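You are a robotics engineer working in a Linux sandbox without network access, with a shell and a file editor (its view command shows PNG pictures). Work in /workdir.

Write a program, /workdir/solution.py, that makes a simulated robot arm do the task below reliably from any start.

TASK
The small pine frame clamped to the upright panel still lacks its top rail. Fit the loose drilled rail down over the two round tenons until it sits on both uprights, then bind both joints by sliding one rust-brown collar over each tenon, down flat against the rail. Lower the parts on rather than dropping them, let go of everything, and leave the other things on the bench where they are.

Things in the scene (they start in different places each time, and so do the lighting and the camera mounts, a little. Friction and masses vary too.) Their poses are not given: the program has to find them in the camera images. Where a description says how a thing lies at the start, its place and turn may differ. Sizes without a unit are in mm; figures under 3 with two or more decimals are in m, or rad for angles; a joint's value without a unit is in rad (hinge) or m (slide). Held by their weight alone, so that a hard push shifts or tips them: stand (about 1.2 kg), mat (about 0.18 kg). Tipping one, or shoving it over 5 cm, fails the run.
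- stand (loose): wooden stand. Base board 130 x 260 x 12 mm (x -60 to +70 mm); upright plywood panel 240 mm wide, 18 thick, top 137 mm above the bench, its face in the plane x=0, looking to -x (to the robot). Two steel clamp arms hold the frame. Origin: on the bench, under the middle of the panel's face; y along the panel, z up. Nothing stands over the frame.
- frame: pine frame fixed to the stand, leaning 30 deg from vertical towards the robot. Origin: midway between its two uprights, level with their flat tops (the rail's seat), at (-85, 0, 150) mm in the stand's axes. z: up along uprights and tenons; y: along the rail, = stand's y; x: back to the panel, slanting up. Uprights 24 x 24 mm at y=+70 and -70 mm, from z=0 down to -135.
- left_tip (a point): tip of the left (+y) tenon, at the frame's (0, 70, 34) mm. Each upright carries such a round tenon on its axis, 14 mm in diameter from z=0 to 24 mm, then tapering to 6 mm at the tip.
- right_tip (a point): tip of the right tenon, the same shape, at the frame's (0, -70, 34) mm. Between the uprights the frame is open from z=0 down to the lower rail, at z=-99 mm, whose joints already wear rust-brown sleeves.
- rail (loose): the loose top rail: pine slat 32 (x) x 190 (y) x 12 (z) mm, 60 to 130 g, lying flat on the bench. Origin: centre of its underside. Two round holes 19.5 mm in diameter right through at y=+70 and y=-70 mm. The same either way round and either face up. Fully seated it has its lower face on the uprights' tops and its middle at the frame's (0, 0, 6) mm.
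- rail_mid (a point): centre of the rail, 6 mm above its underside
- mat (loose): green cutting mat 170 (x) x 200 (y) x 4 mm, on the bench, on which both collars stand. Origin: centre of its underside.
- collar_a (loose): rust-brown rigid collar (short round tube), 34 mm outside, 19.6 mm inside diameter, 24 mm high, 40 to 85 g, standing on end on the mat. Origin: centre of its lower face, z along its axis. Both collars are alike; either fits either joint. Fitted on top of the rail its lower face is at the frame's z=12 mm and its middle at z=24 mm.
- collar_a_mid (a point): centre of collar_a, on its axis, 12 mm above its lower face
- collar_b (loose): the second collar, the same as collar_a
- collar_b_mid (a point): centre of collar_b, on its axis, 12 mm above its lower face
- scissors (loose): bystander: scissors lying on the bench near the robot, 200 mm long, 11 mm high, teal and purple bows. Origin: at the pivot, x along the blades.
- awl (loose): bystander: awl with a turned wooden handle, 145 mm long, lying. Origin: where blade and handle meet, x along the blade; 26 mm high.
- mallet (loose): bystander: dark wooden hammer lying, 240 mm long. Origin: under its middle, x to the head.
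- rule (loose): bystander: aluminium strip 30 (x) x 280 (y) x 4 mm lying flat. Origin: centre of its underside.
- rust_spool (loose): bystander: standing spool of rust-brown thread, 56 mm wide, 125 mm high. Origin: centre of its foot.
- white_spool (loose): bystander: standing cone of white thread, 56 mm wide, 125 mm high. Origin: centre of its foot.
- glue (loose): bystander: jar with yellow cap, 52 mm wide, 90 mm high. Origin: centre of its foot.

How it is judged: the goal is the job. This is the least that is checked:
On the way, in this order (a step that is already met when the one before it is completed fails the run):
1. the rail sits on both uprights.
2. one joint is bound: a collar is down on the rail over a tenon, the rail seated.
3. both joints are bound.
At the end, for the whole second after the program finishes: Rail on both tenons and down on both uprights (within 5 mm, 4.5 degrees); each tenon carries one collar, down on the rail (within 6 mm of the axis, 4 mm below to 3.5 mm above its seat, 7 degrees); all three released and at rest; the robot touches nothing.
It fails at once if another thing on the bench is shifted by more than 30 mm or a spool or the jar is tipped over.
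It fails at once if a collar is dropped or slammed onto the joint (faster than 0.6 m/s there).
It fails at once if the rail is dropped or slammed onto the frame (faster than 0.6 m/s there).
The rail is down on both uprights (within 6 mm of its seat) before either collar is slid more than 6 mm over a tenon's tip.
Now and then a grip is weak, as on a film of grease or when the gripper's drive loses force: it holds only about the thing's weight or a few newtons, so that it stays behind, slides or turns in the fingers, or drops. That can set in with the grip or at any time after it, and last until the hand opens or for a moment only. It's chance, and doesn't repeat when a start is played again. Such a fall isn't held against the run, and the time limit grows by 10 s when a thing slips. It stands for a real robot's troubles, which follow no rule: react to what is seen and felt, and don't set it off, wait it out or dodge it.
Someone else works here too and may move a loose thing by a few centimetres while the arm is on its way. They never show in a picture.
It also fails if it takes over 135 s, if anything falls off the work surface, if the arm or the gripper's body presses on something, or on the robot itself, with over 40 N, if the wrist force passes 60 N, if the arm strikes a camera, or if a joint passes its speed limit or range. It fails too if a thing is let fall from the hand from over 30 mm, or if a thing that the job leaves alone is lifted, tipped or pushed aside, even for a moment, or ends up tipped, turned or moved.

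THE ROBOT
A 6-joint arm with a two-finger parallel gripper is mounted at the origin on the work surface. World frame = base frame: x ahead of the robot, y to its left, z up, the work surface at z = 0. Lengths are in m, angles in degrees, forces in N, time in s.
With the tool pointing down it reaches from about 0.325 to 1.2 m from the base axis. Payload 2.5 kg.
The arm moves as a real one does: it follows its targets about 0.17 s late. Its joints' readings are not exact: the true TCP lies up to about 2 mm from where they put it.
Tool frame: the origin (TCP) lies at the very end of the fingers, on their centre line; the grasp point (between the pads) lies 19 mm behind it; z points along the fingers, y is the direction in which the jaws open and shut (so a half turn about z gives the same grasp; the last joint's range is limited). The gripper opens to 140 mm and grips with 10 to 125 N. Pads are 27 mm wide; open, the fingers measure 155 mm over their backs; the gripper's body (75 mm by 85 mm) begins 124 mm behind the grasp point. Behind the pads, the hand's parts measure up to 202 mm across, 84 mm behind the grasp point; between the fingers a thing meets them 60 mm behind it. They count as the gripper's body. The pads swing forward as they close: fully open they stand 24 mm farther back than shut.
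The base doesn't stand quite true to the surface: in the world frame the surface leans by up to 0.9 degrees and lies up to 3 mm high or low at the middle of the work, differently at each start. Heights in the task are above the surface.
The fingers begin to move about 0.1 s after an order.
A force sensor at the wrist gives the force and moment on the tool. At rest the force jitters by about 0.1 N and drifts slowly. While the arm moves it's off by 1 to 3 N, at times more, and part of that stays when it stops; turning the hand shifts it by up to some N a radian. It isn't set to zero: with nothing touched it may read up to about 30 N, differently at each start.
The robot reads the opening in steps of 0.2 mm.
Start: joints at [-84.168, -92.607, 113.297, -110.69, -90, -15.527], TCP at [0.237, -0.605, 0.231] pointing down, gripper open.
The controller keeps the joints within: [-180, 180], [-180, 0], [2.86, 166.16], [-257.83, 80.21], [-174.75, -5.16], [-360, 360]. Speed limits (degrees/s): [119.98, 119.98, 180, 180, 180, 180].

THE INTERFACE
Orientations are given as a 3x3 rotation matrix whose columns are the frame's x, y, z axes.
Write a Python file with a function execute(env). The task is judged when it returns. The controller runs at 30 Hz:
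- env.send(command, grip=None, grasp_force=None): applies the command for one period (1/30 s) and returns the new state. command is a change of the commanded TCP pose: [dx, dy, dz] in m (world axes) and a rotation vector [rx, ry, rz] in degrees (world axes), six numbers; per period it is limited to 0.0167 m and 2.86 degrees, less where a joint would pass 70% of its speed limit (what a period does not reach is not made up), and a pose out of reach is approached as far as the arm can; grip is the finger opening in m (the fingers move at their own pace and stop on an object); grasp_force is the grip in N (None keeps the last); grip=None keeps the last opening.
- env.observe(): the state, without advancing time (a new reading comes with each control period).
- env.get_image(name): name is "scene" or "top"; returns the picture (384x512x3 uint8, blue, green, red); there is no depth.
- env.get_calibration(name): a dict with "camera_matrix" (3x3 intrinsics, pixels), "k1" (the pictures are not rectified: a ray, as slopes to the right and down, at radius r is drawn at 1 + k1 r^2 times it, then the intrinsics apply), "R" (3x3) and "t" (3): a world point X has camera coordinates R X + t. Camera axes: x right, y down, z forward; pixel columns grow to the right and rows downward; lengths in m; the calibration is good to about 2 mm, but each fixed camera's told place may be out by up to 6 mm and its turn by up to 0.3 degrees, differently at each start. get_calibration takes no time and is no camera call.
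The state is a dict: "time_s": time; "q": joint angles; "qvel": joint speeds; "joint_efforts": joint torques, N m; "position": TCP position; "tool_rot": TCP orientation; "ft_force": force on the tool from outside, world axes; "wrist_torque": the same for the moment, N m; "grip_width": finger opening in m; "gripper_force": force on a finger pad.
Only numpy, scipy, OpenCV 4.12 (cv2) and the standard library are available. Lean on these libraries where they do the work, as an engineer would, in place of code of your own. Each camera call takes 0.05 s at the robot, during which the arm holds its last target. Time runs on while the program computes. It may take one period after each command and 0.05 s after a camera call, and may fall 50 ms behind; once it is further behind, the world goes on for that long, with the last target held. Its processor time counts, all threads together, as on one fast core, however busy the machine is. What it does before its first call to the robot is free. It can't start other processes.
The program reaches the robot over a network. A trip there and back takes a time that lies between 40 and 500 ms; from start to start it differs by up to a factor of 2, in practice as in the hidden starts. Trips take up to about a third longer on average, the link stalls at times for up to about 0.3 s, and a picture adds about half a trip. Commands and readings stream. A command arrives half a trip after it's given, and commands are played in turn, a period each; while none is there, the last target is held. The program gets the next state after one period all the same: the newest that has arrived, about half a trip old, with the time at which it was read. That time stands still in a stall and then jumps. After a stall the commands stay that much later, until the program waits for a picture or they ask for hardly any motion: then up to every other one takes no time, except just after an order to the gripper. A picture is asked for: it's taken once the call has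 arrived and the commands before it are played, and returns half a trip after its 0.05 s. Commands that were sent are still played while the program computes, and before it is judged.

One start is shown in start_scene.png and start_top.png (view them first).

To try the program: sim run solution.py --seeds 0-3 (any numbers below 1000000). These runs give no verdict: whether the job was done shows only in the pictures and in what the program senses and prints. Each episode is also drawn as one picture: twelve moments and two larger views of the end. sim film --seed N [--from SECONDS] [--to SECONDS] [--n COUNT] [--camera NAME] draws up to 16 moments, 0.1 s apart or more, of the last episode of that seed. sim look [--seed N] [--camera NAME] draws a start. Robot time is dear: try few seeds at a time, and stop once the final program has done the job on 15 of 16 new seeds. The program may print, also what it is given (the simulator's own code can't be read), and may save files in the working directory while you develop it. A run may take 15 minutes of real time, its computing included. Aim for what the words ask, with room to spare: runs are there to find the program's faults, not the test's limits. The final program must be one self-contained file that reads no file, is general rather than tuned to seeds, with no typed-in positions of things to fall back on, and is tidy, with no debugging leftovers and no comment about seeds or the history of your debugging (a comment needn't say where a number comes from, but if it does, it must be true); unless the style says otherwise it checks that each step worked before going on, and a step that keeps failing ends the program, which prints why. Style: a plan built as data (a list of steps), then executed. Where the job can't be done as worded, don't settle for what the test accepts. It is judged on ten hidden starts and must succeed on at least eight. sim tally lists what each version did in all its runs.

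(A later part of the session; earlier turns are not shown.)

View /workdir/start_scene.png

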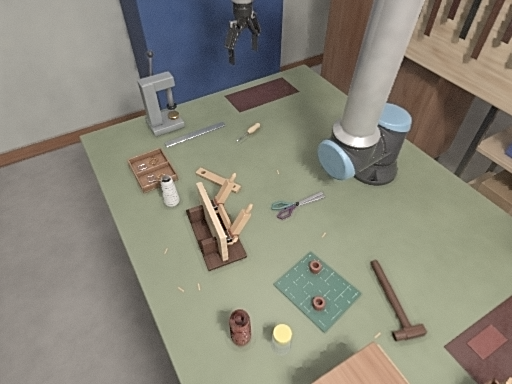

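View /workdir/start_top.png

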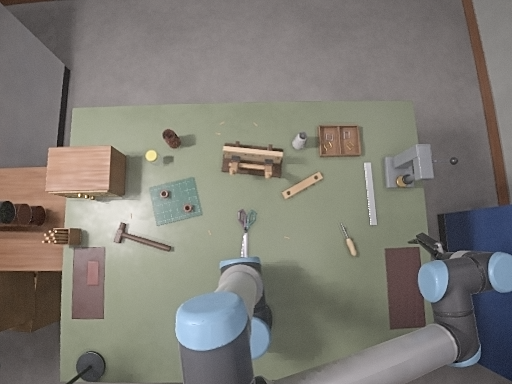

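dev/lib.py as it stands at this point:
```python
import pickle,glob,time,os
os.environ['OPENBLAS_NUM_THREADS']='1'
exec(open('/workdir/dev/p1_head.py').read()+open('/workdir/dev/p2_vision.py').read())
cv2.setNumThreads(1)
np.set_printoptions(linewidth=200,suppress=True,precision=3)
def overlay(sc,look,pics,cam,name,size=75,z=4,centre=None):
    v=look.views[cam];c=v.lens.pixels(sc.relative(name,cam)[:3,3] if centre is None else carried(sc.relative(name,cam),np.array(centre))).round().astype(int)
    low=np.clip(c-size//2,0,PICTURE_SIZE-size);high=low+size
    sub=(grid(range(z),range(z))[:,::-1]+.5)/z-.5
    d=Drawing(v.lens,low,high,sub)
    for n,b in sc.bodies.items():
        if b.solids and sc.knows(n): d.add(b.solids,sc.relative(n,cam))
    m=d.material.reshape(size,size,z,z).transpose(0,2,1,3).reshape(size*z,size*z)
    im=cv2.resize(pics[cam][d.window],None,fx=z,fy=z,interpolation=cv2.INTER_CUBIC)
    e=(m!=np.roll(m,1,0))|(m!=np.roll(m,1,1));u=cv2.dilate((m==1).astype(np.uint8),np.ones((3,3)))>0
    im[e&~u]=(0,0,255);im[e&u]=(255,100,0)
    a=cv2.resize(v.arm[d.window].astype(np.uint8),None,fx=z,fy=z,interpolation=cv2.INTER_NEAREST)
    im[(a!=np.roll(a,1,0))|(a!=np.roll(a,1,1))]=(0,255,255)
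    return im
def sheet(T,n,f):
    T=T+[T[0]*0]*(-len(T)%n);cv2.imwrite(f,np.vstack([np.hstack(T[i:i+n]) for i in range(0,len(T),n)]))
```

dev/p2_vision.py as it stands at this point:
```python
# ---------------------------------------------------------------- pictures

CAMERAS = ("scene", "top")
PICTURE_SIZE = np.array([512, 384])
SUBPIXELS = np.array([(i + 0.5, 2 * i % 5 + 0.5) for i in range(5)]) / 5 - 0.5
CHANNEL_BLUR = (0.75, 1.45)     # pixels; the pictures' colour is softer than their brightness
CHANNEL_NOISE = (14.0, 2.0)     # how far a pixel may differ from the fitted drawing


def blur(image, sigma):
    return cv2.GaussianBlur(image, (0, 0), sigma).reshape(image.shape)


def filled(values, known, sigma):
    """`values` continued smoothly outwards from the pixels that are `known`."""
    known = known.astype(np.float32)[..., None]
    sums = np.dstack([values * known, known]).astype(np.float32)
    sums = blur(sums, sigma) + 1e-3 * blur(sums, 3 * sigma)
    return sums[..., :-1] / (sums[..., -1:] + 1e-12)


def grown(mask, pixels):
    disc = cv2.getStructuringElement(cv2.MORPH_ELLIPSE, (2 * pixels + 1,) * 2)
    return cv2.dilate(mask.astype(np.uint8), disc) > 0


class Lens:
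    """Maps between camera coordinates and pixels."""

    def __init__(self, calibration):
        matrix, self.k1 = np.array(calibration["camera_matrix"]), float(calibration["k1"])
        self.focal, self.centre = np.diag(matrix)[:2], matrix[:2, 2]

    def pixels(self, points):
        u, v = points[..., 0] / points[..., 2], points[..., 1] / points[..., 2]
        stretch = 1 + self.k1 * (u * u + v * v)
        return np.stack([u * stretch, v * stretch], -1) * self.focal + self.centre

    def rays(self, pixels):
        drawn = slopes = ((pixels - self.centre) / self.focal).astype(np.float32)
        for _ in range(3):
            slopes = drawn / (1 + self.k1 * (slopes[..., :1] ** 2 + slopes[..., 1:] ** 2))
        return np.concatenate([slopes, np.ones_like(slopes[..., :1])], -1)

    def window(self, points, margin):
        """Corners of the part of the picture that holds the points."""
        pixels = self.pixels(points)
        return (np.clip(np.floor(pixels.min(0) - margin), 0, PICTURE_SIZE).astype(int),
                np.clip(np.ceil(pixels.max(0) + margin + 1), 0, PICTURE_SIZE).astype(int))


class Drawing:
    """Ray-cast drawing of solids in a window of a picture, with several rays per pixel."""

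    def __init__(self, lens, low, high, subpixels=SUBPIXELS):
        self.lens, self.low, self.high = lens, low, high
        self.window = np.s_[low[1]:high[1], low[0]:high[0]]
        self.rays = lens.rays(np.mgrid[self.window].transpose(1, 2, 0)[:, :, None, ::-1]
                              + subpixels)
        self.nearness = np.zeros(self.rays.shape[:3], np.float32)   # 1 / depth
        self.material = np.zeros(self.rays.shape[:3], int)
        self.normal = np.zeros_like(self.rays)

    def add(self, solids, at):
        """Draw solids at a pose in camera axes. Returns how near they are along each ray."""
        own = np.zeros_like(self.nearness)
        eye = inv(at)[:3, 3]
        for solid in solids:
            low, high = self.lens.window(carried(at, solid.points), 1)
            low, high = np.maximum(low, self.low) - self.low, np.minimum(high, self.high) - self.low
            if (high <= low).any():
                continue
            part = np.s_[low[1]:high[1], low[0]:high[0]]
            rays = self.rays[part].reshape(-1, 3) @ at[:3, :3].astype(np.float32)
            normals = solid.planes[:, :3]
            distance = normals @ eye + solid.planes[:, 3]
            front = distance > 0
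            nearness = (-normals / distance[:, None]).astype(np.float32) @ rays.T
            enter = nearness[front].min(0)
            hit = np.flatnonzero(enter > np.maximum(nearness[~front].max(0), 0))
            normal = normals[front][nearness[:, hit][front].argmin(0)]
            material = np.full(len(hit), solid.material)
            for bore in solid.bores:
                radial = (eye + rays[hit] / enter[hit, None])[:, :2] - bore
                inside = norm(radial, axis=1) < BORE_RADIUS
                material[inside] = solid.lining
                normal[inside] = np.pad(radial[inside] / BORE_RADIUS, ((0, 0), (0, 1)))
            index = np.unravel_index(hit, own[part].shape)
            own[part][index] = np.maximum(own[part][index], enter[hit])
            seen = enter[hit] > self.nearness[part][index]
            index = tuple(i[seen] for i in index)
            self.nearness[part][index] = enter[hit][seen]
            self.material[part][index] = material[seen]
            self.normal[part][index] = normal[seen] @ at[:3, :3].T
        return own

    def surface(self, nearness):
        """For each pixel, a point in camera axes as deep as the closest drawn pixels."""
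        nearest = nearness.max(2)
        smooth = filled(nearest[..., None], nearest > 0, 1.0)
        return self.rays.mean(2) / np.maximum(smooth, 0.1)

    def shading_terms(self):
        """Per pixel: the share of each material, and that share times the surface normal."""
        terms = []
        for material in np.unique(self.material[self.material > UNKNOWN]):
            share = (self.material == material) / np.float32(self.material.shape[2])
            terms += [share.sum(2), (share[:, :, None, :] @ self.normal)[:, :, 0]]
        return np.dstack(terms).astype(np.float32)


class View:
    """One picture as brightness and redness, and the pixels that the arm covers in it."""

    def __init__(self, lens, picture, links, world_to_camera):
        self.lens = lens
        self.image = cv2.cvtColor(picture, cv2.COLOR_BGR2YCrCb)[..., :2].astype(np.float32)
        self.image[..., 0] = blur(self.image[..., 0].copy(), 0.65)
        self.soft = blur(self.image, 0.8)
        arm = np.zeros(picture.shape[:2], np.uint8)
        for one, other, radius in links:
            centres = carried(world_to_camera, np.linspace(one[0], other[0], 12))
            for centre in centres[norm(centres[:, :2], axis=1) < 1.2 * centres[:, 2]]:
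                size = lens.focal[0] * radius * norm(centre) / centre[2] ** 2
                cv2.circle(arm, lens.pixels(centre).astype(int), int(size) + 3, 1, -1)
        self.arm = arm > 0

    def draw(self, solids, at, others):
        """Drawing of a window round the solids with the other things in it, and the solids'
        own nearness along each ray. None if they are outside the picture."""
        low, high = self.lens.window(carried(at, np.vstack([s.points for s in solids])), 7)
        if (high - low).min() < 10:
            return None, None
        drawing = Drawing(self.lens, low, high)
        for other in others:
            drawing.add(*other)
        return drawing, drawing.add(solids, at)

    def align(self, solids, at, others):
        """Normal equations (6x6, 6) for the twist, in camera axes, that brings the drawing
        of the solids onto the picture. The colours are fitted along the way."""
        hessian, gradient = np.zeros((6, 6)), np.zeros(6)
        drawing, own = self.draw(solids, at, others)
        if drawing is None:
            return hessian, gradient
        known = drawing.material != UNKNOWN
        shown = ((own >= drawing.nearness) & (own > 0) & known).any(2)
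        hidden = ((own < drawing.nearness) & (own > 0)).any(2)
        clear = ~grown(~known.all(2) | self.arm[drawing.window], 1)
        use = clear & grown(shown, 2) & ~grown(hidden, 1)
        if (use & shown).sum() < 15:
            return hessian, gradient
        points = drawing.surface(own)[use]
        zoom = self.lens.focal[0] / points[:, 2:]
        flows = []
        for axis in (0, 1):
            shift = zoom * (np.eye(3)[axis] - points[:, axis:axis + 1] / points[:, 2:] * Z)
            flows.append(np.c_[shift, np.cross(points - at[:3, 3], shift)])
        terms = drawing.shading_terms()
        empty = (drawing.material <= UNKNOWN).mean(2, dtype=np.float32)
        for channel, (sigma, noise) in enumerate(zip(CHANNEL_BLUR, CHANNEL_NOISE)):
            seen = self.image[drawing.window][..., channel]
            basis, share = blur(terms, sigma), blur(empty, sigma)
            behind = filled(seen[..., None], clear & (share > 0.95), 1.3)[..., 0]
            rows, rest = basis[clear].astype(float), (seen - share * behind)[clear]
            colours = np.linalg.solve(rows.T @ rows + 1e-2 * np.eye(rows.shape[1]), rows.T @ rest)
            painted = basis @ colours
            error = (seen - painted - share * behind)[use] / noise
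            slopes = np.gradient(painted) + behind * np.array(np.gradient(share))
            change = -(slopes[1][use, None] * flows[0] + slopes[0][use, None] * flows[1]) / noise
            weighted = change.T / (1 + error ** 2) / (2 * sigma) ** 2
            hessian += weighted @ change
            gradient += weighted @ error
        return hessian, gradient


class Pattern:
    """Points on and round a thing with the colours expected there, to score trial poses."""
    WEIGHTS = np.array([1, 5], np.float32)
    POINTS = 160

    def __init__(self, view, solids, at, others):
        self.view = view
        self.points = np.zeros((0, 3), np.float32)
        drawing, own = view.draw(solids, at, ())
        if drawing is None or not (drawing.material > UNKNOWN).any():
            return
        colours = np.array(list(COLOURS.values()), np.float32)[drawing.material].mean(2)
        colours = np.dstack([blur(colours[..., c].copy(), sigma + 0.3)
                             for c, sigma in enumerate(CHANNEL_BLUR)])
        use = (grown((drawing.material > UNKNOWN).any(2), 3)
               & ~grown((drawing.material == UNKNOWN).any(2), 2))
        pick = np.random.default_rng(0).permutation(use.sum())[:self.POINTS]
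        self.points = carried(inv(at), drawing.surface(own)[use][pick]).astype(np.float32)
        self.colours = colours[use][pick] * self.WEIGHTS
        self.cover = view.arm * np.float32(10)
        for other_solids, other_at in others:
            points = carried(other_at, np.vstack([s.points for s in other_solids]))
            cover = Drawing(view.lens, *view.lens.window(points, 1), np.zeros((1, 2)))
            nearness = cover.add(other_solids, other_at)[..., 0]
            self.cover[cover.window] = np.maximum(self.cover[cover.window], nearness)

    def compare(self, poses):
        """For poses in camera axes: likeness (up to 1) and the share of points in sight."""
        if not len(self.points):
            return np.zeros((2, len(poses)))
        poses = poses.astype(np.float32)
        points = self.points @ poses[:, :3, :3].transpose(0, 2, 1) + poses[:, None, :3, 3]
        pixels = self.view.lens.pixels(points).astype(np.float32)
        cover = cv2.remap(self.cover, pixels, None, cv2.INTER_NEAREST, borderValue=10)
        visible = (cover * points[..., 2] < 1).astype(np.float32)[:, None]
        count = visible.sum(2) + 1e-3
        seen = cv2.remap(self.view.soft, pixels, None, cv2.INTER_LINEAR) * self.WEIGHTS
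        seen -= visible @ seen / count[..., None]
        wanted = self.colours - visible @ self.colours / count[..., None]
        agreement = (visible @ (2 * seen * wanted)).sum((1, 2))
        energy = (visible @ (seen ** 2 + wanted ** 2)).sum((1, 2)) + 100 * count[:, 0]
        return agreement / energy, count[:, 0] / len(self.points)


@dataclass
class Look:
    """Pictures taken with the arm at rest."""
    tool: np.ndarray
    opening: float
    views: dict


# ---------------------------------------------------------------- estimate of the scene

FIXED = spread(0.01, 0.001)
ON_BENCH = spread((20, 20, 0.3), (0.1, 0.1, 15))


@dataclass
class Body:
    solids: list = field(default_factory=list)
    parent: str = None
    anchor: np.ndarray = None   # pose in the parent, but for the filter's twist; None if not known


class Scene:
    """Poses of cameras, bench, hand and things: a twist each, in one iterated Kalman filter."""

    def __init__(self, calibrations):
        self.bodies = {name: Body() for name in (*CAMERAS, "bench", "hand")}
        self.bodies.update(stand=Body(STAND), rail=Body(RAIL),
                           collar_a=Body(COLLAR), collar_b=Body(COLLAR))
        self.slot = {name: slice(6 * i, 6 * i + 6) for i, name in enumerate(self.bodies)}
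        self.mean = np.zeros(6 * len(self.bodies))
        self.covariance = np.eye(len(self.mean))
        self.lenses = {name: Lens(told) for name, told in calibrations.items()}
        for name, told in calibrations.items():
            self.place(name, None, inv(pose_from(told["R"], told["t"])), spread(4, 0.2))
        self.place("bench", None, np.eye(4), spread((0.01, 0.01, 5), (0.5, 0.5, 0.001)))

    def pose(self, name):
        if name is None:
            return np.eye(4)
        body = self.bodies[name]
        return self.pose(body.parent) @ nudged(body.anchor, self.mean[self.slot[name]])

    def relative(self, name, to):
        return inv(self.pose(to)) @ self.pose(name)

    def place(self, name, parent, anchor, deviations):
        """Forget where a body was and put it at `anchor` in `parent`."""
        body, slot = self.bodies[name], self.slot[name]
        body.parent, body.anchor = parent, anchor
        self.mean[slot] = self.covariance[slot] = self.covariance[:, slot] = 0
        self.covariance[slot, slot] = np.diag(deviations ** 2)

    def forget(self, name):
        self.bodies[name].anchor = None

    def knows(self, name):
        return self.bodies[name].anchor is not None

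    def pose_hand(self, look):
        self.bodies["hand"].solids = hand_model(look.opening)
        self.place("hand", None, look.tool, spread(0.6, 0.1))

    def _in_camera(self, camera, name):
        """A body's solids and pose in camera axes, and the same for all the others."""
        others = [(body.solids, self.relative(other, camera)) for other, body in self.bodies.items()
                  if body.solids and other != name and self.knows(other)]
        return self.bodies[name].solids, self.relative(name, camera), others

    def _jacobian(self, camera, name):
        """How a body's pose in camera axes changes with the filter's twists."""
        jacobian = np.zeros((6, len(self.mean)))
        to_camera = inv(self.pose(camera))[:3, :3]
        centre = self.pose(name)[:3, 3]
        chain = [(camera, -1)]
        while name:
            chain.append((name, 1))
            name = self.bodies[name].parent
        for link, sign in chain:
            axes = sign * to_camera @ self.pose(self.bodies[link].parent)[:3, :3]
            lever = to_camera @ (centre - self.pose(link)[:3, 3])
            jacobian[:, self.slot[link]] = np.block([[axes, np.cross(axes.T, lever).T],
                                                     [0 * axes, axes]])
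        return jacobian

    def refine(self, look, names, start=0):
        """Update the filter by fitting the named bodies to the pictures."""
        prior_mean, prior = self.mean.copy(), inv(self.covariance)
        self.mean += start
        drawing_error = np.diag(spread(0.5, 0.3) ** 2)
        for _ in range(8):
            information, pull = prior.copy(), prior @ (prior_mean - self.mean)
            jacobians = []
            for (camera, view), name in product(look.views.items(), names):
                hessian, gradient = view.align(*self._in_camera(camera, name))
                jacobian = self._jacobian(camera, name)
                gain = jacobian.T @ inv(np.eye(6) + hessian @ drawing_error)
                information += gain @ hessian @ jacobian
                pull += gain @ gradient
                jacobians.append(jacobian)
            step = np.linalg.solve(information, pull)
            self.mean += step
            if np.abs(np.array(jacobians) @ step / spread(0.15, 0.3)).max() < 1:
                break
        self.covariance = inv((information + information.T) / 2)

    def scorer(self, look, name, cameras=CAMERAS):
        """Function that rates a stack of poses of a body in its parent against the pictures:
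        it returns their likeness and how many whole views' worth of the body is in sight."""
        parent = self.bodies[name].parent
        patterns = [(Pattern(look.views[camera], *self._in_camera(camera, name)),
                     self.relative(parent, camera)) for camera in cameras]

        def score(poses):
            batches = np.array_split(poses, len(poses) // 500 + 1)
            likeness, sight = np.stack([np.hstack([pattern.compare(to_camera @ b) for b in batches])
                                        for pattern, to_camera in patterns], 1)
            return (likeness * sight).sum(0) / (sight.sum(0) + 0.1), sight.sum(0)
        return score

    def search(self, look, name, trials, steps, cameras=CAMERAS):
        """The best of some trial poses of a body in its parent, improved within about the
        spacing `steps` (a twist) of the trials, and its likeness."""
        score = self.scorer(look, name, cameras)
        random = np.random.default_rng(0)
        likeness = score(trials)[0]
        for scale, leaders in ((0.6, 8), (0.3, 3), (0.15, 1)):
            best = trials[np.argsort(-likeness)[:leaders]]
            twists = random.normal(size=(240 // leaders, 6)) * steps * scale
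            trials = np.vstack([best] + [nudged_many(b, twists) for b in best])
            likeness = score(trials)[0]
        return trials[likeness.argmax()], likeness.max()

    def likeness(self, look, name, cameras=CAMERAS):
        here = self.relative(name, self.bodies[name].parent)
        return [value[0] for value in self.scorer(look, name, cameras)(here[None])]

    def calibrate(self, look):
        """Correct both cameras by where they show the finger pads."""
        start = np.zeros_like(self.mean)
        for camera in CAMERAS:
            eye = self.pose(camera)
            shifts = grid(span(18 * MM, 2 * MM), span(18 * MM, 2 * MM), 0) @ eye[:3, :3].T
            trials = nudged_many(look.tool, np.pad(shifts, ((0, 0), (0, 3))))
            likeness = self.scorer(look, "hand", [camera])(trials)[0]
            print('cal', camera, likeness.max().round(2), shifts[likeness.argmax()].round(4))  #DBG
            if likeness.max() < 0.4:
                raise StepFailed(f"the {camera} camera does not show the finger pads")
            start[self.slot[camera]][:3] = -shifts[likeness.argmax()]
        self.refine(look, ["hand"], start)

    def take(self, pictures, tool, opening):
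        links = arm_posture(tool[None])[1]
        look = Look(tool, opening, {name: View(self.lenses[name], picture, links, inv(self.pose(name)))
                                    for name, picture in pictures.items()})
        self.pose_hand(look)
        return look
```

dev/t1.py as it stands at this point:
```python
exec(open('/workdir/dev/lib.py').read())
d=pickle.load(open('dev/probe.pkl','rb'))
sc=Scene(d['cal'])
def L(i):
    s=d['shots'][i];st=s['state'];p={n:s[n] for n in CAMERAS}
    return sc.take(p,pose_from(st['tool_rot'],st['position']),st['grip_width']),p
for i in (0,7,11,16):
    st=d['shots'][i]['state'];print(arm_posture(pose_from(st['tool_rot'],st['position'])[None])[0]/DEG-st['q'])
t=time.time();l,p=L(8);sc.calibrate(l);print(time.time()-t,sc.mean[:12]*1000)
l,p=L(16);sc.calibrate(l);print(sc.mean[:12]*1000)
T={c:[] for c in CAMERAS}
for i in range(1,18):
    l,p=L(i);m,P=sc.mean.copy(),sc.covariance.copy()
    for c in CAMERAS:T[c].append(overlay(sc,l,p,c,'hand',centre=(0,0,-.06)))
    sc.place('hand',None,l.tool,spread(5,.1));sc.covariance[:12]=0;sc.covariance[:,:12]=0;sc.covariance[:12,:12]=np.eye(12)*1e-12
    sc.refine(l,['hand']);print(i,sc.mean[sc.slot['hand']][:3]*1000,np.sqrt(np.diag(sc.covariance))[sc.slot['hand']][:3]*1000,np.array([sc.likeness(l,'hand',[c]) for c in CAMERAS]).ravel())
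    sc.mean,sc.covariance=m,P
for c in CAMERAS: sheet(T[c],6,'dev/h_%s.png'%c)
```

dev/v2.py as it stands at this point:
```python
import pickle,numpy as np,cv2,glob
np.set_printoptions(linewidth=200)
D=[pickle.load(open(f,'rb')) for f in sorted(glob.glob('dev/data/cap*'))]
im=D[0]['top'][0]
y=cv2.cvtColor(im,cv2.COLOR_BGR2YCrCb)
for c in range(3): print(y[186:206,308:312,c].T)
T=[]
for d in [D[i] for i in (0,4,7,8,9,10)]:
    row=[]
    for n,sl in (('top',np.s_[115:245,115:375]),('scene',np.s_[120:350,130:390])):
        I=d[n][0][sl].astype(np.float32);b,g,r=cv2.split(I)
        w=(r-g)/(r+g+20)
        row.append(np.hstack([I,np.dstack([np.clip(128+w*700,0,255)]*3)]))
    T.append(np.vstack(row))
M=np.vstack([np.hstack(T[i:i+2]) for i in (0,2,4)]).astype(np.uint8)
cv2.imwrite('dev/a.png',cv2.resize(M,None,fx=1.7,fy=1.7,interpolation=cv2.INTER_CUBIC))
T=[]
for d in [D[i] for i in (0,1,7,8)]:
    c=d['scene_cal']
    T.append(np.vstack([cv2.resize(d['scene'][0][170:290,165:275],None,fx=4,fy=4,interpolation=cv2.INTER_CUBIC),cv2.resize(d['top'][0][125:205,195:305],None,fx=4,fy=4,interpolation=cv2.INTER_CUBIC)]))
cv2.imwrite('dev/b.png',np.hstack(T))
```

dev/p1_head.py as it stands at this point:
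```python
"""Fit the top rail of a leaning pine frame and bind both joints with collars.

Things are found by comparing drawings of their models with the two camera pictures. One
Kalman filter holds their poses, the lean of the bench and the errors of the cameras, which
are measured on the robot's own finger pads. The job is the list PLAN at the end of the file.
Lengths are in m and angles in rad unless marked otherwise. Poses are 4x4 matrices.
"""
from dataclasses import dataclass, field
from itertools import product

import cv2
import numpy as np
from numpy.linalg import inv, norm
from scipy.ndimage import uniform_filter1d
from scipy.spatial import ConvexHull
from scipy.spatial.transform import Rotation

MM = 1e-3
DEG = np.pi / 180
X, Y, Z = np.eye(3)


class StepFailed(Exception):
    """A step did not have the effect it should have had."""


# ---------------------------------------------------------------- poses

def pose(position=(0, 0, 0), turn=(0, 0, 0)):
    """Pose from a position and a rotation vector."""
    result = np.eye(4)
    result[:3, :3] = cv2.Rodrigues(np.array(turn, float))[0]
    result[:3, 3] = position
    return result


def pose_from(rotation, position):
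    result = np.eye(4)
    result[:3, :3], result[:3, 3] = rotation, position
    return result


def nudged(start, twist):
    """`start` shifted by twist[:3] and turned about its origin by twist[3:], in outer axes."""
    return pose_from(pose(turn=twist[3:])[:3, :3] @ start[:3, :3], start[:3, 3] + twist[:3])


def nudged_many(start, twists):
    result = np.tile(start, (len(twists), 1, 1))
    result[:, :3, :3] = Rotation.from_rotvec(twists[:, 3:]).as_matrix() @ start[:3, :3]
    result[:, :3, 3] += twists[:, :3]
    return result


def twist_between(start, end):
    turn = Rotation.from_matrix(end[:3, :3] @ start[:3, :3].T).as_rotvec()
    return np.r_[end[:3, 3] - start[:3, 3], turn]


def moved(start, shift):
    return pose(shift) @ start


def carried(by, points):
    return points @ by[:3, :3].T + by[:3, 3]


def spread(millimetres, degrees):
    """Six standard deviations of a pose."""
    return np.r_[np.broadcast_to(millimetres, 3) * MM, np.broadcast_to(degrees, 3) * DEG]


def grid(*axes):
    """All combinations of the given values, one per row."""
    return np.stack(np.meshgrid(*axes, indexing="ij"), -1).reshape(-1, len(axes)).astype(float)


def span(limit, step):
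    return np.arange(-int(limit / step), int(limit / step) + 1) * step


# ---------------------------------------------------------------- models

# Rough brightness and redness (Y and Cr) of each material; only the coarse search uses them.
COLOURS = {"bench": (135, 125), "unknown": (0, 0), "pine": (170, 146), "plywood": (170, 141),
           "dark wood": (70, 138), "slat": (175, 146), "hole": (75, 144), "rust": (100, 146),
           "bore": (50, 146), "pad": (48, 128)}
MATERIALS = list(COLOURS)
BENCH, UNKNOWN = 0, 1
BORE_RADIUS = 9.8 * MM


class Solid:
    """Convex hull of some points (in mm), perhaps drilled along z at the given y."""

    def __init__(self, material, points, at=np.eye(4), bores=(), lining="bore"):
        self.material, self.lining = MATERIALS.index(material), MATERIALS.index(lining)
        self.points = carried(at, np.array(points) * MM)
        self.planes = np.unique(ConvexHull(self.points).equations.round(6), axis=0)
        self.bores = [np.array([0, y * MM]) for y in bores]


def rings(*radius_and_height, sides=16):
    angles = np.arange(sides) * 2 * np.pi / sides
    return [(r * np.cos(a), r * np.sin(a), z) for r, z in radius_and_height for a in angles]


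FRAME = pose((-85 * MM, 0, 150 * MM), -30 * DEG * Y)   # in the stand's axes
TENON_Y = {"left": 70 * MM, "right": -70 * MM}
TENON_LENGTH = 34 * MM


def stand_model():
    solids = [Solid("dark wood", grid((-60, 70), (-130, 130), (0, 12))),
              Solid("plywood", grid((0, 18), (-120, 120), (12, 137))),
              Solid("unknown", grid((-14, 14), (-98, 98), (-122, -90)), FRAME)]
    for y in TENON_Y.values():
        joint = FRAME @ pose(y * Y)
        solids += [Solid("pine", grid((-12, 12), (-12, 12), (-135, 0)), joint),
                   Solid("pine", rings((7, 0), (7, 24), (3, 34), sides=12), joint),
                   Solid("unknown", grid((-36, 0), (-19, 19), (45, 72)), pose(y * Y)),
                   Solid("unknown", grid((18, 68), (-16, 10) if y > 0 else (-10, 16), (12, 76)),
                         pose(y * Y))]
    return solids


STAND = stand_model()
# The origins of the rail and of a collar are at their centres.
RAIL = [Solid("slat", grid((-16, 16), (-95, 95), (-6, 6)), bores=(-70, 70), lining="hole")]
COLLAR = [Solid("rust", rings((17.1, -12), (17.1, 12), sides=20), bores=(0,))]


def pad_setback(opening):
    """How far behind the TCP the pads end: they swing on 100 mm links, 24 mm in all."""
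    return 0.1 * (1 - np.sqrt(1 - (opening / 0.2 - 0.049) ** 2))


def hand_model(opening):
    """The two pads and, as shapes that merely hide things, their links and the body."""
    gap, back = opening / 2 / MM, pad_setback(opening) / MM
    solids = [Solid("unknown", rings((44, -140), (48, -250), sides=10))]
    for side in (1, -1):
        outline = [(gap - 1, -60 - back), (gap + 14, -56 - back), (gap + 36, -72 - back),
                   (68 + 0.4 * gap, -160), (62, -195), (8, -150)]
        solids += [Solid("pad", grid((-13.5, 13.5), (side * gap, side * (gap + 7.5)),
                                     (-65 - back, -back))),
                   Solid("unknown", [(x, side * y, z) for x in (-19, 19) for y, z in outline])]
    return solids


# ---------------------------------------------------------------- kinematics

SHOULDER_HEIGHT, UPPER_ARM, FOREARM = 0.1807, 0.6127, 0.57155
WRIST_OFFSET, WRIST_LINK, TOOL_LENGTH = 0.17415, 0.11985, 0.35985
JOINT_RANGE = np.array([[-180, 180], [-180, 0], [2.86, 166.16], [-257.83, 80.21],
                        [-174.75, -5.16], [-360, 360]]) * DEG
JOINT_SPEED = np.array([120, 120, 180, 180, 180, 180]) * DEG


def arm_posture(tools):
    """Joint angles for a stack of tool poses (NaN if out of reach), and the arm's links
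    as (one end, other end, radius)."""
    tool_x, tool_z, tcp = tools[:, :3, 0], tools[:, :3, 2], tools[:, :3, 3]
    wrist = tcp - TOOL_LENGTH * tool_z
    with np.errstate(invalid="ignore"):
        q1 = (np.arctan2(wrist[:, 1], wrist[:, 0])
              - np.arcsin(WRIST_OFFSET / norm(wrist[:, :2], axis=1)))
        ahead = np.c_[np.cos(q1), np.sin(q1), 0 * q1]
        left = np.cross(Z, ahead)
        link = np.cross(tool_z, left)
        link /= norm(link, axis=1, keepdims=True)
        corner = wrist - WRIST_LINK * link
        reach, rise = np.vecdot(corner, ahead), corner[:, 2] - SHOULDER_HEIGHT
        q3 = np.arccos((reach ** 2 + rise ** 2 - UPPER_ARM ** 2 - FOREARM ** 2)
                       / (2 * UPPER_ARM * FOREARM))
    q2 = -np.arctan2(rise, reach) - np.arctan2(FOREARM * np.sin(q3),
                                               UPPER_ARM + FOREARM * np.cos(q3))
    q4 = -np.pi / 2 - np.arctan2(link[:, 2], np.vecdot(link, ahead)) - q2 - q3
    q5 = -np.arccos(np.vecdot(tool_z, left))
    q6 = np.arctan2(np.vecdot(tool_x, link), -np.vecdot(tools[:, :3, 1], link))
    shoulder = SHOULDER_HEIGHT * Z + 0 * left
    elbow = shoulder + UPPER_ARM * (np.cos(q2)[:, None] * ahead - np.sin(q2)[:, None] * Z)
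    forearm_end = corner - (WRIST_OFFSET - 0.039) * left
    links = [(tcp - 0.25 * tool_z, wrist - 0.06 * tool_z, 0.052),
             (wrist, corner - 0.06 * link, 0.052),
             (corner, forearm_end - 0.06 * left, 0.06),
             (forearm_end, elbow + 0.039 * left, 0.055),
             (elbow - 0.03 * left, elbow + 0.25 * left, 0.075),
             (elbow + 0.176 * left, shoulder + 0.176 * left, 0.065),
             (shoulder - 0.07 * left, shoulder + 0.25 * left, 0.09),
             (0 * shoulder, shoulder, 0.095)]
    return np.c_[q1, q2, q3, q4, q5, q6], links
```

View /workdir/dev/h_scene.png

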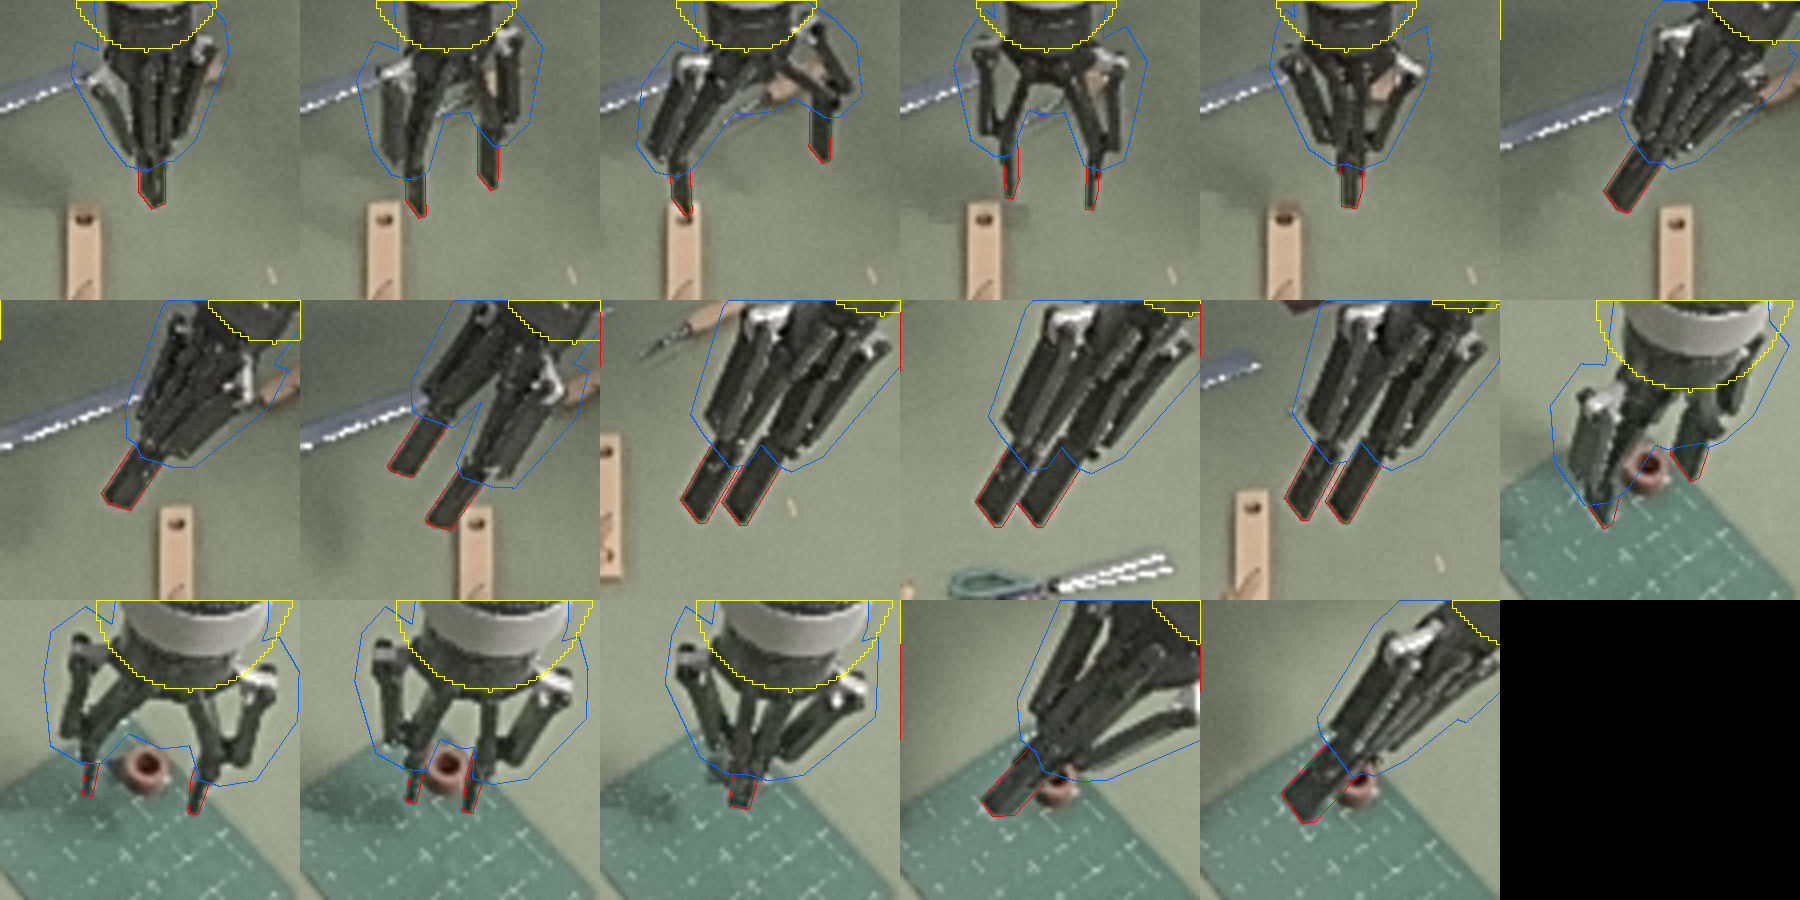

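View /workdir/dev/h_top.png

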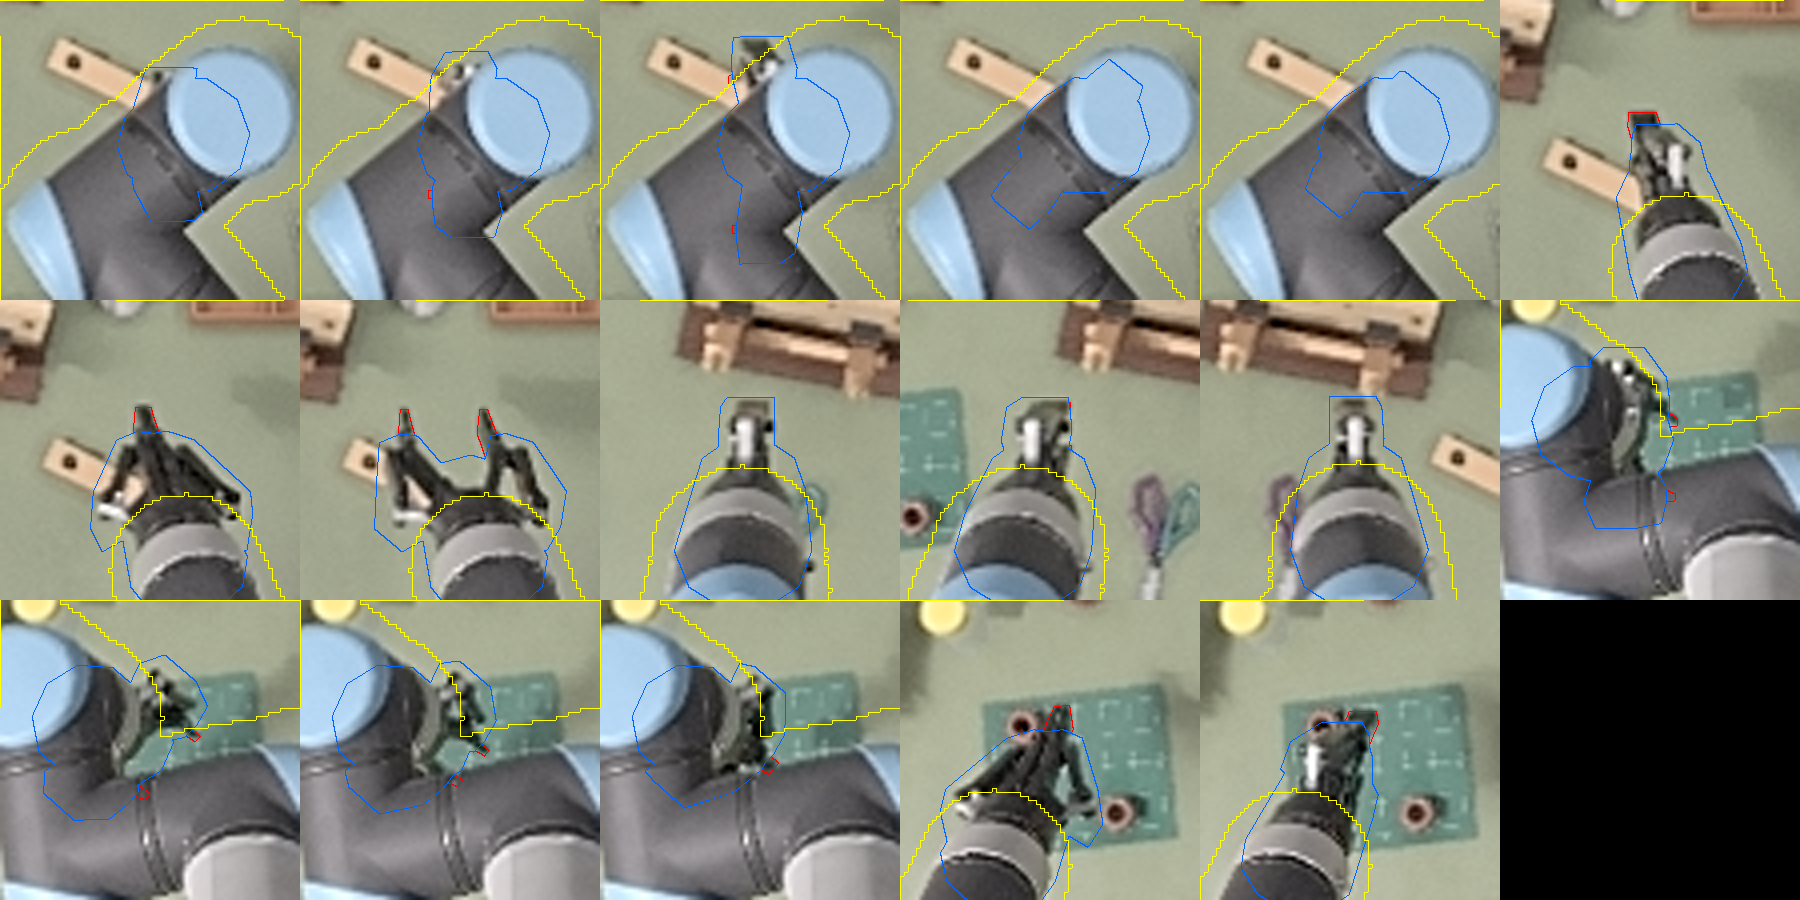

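```bash
cd /workdir; sed -i 's/q6 = np.arctan2(np.vecdot(tool_x, link), -np.vecdot(tools\[:, :3, 1\], link))/q6 = np.arctan2(-np.vecdot(tools[:, :3, 1], link), np.vecdot(tool_x, link))/' dev/p1_head.py
cat > dev/p3_find.py <<'E'
# ---------------------------------------------------------------- finding things

WORK_LOW, WORK_HIGH = np.array([0.15, -0.65]), np.array([0.92, 0.65])   # bench within reach
WORK_MIDDLE = (WORK_LOW + WORK_HIGH) / 2
LIKELY = 0.5        # least likeness that counts as seeing a thing
IN_SIGHT = 0.35     # least share of a view's worth that must be in sight


@dataclass
class Lie:
    """A way of lying on the bench and how finely to search for it."""
    rest: np.ndarray        # pose when at the bench's origin, not turned
    deviations: np.ndarray
    step: float
    yaws: np.ndarray
    warm_point: tuple = (0, 0, 0)   # a point of the thing that is redder than the bench


LIES = {
    "stand": Lie(pose(), ON_BENCH, 12 * MM, span(56, 8) * DEG, (9 * MM, 0, 0.137)),
    "rail": Lie(pose(6 * MM * Z), ON_BENCH, 9 * MM, span(90, 7.5) * DEG),
    "collar": Lie(pose(15 * MM * Z), spread((10, 10, 2), 0.1), 5 * MM, np.zeros(1)),
}


def kind(name):
    return name.split("_")[0]


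def warm(scene, look, points):
    """Which points on the bench look redder than the bench in some picture."""
    result = np.zeros(len(points), bool)
    for camera, view in look.views.items():
        pixels = view.lens.pixels(carried(scene.relative("bench", camera), points))
        u, v = np.clip(pixels.round().astype(int), 0, PICTURE_SIZE - 1).T
        result |= view.soft[v, u, 1] > COLOURS["bench"][1] + 8
    return result


def find_on_bench(scene, look, name, radius=None):
    """Search for a thing within `radius` of its last place, or on the whole bench, and fit it.
    Returns whether it was seen; if not, its last place stands."""
    lie, cameras = LIES[kind(name)], list(look.views)
    backup = scene.backup()
    if radius is None:
        start = moved(lie.rest, (*WORK_MIDDLE, 0))
        reach, yaws = (WORK_HIGH - WORK_LOW) / 2, lie.yaws
    else:
        start = scene.relative(name, "bench")
        reach, yaws = (radius, radius), lie.yaws[np.abs(lie.yaws) < 35 * DEG]
    twists = grid(span(reach[0], lie.step), span(reach[1], lie.step), 0, 0, 0, 0)
    twists = twists[warm(scene, look, carried(start, np.array(lie.warm_point)) + twists[:, :3])
                    | ~twists.any(1)]
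    trials = nudged_many(start, (twists[:, None] + grid(0, 0, 0, 0, 0, yaws)).reshape(-1, 6))
    steps = np.array([lie.step, lie.step, 0, 0, 0, np.ptp(yaws) / len(yaws)])
    for _ in range(2):
        scene.place(name, "bench", start, lie.deviations)
        start = scene.search(look, name, trials, steps, cameras)[0]
        trials, steps = start[None], steps / 2
    scene.place(name, "bench", start, lie.deviations)
    scene.refine(look, [name])
    likeness, sight = scene.likeness(look, name, cameras)
    print('  find', name, radius, likeness.round(2), sight.round(2), scene.pose(name)[:3, 3].round(4))  #DBG
    if likeness < LIKELY or sight < IN_SIGHT:
        scene.restore(backup)
        return False
    return True


E
python3 - <<'E'
s=open('/workdir/dev/p2_vision.py').read()
s=s.replace('''    def forget(self, name):''','''    def backup(self):
        return (self.mean.copy(), self.covariance.copy(),
                {name: replace(body) for name, body in self.bodies.items()})

    def restore(self, backup):
        self.mean, self.covariance, self.bodies = backup

    def forget(self, name):''')
open('/workdir/dev/p2_vision.py','w').write(s)
E
sed -i 's/import dataclass, field/import dataclass, field, replace/' dev/p1_head.py
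sed -i "s#p2_vision.py').read())#p2_vision.py').read()+open('/workdir/dev/p3_find.py').read())#" dev/lib.py
cat > dev/t2.py <<'E'
exec(open('/workdir/dev/lib.py').read())
D=[pickle.load(open(f,'rb')) for f in sorted(glob.glob('dev/data/cap*'))]
T=[];U=[]
for d in D:
    sc=Scene({n:d[n+'_cal'] for n in CAMERAS});st=d['state'];p={n:d[n][0] for n in CAMERAS}
    l=sc.take(p,pose_from(st['tool_rot'],st['position']),st['grip_width'])
    ts=[]
    for n in ('stand','rail','collar_a','collar_b'):
        t=time.time();find_on_bench(sc,l,n);ts.append(time.time()-t)
    print(np.array(ts),sc.mean[:18]*1000)
    for c in CAMERAS:
        T.append(overlay(sc,l,p,c,'stand',110,4,(-.02,0,.08)))
        U+=[overlay(sc,l,p,c,n,s,z) for n,s,z in (('rail',72,4),('collar_a',24,12),('collar_b',24,12)) if sc.knows(n)]
sheet(T[:12],4,'dev/a.png');sheet(U[:30],6,'dev/b.png')
E
python3 dev/t2.py
```

```text
  find stand None 0.73 2.0 [ 0.696  0.051 -0.008]
  find rail None 0.81 1.99 [ 0.523 -0.272 -0.001]
  find collar_a None 0.73 2.0 [0.496 0.221 0.01 ]
  find collar_b None 0.75 2.0 [0.573 0.318 0.009]
[0.592 0.817 0.145 0.143] [-0.748  2.342  2.074  0.473  0.73  -1.822  0.831 -2.272 -1.483 -2.398 -1.595  0.497 -0.    -0.    -0.923  2.338 10.293 -0.   ]
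  find stand None 0.77 2.0 [ 0.676 -0.035  0.008]
  find rail None 0.86 1.78 [ 0.495 -0.247  0.011]
  find collar_a None 0.73 2.0 [0.464 0.247 0.027]
  find collar_b None 0.75 2.0 [0.558 0.351 0.029]
[0.46  0.812 0.159 0.158] [ 1.847 -2.538 -6.236 -0.574 -3.318 -0.092 -1.803  2.607  1.105  2.267 -0.436  1.939 -0.    -0.     8.017 12.49   0.743  0.   ]
  find stand None 0.72 2.0 [ 0.674 -0.037 -0.002]
  find rail None 0.82 1.94 [ 0.511 -0.275  0.002]
  find collar_a None 0.78 2.0 [0.595 0.307 0.013]
  find collar_b None 0.76 1.78 [0.594 0.307 0.013]
[0.485 0.814 0.15  0.165] [ 0.551 -0.073  0.822 -1.358  1.451 -0.226 -0.513  0.157  3.79   0.736  1.401  0.51  -0.    -0.    -7.208  2.44  -7.963 -0.   ]
  find stand None 0.68 2.0 [ 0.671 -0.015 -0.003]
  find rail None 0.82 1.79 [ 0.519 -0.259  0.003]
  find collar_a None 0.76 2.0 [0.577 0.33  0.013]
  find collar_b None 0.76 2.0 [0.469 0.248 0.014]
[0.467 0.775 0.147 0.149] [ 0.737 -1.022 -3.016  1.351 -1.002 -1.832 -0.413  1.128  2.874  0.127 -1.376  2.641 -0.    -0.     0.223  2.984  5.184  0.   ]
  find stand None 0.77 2.0 [ 0.645  0.005 -0.001]
  find rail None 0.8 1.95 [ 0.546 -0.257  0.002]
  find collar_a None 0.77 2.0 [0.428 0.284 0.016]
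  find collar_b None 0.76 1.88 [0.428 0.284 0.016]
[0.455 0.824 0.146 0.153] [ 2.677 -0.11   2.798 -3.699 -0.104 -0.18  -2.468  0.486 -1.188  1.346  2.493  1.546 -0.    -0.    -2.515  8.599 -2.025 -0.   ]
  find stand None 0.76 2.0 [ 0.639  0.007 -0.004]
  find rail None 0.83 2.0 [0.488 0.308 0.006]
  find collar_a None 0.79 2.0 [ 0.393 -0.343  0.009]
  find collar_b None 0.79 2.0 [ 0.487 -0.276  0.01 ]
[0.481 0.778 0.163 0.138] [-0.482  0.247 -2.039 -0.058 -0.701 -1.876  0.402 -0.488  2.749 -0.615 -0.502  1.588  0.     0.    -1.111  8.705  2.876  0.   ]
  find stand None 0.67 2.0 [ 0.705  0.024 -0.001]
  find rail None 0.79 2.0 [0.488 0.317 0.006]
  find collar_a None 0.82 2.0 [ 0.53  -0.277  0.016]
  find collar_b None 0.81 1.9 [ 0.53  -0.276  0.016]
[0.477 0.808 0.15  0.139] [-1.916 -0.745 -2.322 -0.178 -0.168  0.711  1.744  0.521 -0.041  1.554 -2.774 -1.414  0.     0.     3.692 -1.864  6.623  0.   ]
  find stand None 0.72 2.0 [ 0.6    0.037 -0.002]
  find rail None 0.83 1.99 [ 0.518 -0.289  0.002]
  find collar_a None 0.79 2.0 [0.433 0.309 0.015]
  find collar_b None 0.77 2.0 [0.522 0.385 0.016]
[0.474 0.809 0.135 0.135] [ 1.51   0.125  0.088 -1.223 -0.786  0.862 -1.445 -0.107  1.76   0.24   1.903 -0.195 -0.    -0.    -2.888  6.191 -2.19   0.   ]
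  find stand None 0.76 2.0 [ 0.702  0.038 -0.001]
  find rail None 0.82 2.0 [0.505 0.298 0.005]
  find collar_a None 0.81 2.0 [ 0.558 -0.237  0.015]
  find collar_b None 0.79 2.0 [ 0.47  -0.307  0.015]
[0.452 0.764 0.144 0.147] [-0.763 -0.665  0.384  0.267  1.12   0.325  0.8    0.503 -0.354 -0.286 -1.305 -0.303 -0.     0.    -0.047 -1.034  0.833 -0.   ]
  find stand None 0.66 2.0 [ 0.626  0.035 -0.003]
  find rail None 0.83 2.0 [0.451 0.306 0.004]
  find collar_a None 0.76 2.0 [ 0.427 -0.252  0.014]
  find collar_b None 0.76 1.86 [ 0.426 -0.252  0.014]
[0.521 0.857 0.149 0.148] [ 2.397 -0.068  0.003 -1.291 -1.458  1.117 -2.549  0.122 -1.099  1.856  0.79   0.068  0.    -0.     1.711 -3.13   7.249  0.   ]
  find stand None 0.75 2.0 [ 0.628  0.047 -0.001]
  find rail None 0.76 2.0 [0.465 0.26  0.003]
  find collar_a None 0.81 2.0 [ 0.52  -0.177  0.014]
  find collar_b None 0.8 1.84 [ 0.521 -0.177  0.014]
[0.497 0.834 0.162 0.162] [-1.016  0.693  1.05   0.157  2.     0.302  1.248 -0.709  1.308 -0.31  -0.83  -1.084 -0.     0.    -3.684 -3.438 -3.968 -0.   ]
  find stand None 0.78 2.0 [ 0.674 -0.036 -0.005]
  find rail None 0.78 1.91 [ 0.527 -0.318  0.001]
  find collar_a None 0.79 2.0 [0.453 0.262 0.013]
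  find collar_b None 0.78 1.83 [0.453 0.261 0.013]
[0.481 0.787 0.132 0.135] [ 0.71  -0.764 -0.122 -0.527 -0.464 -1.556 -0.698  0.621 -0.915  0.116 -1.298  2.241 -0.     0.     1.62   3.047  9.89   0.   ]
```

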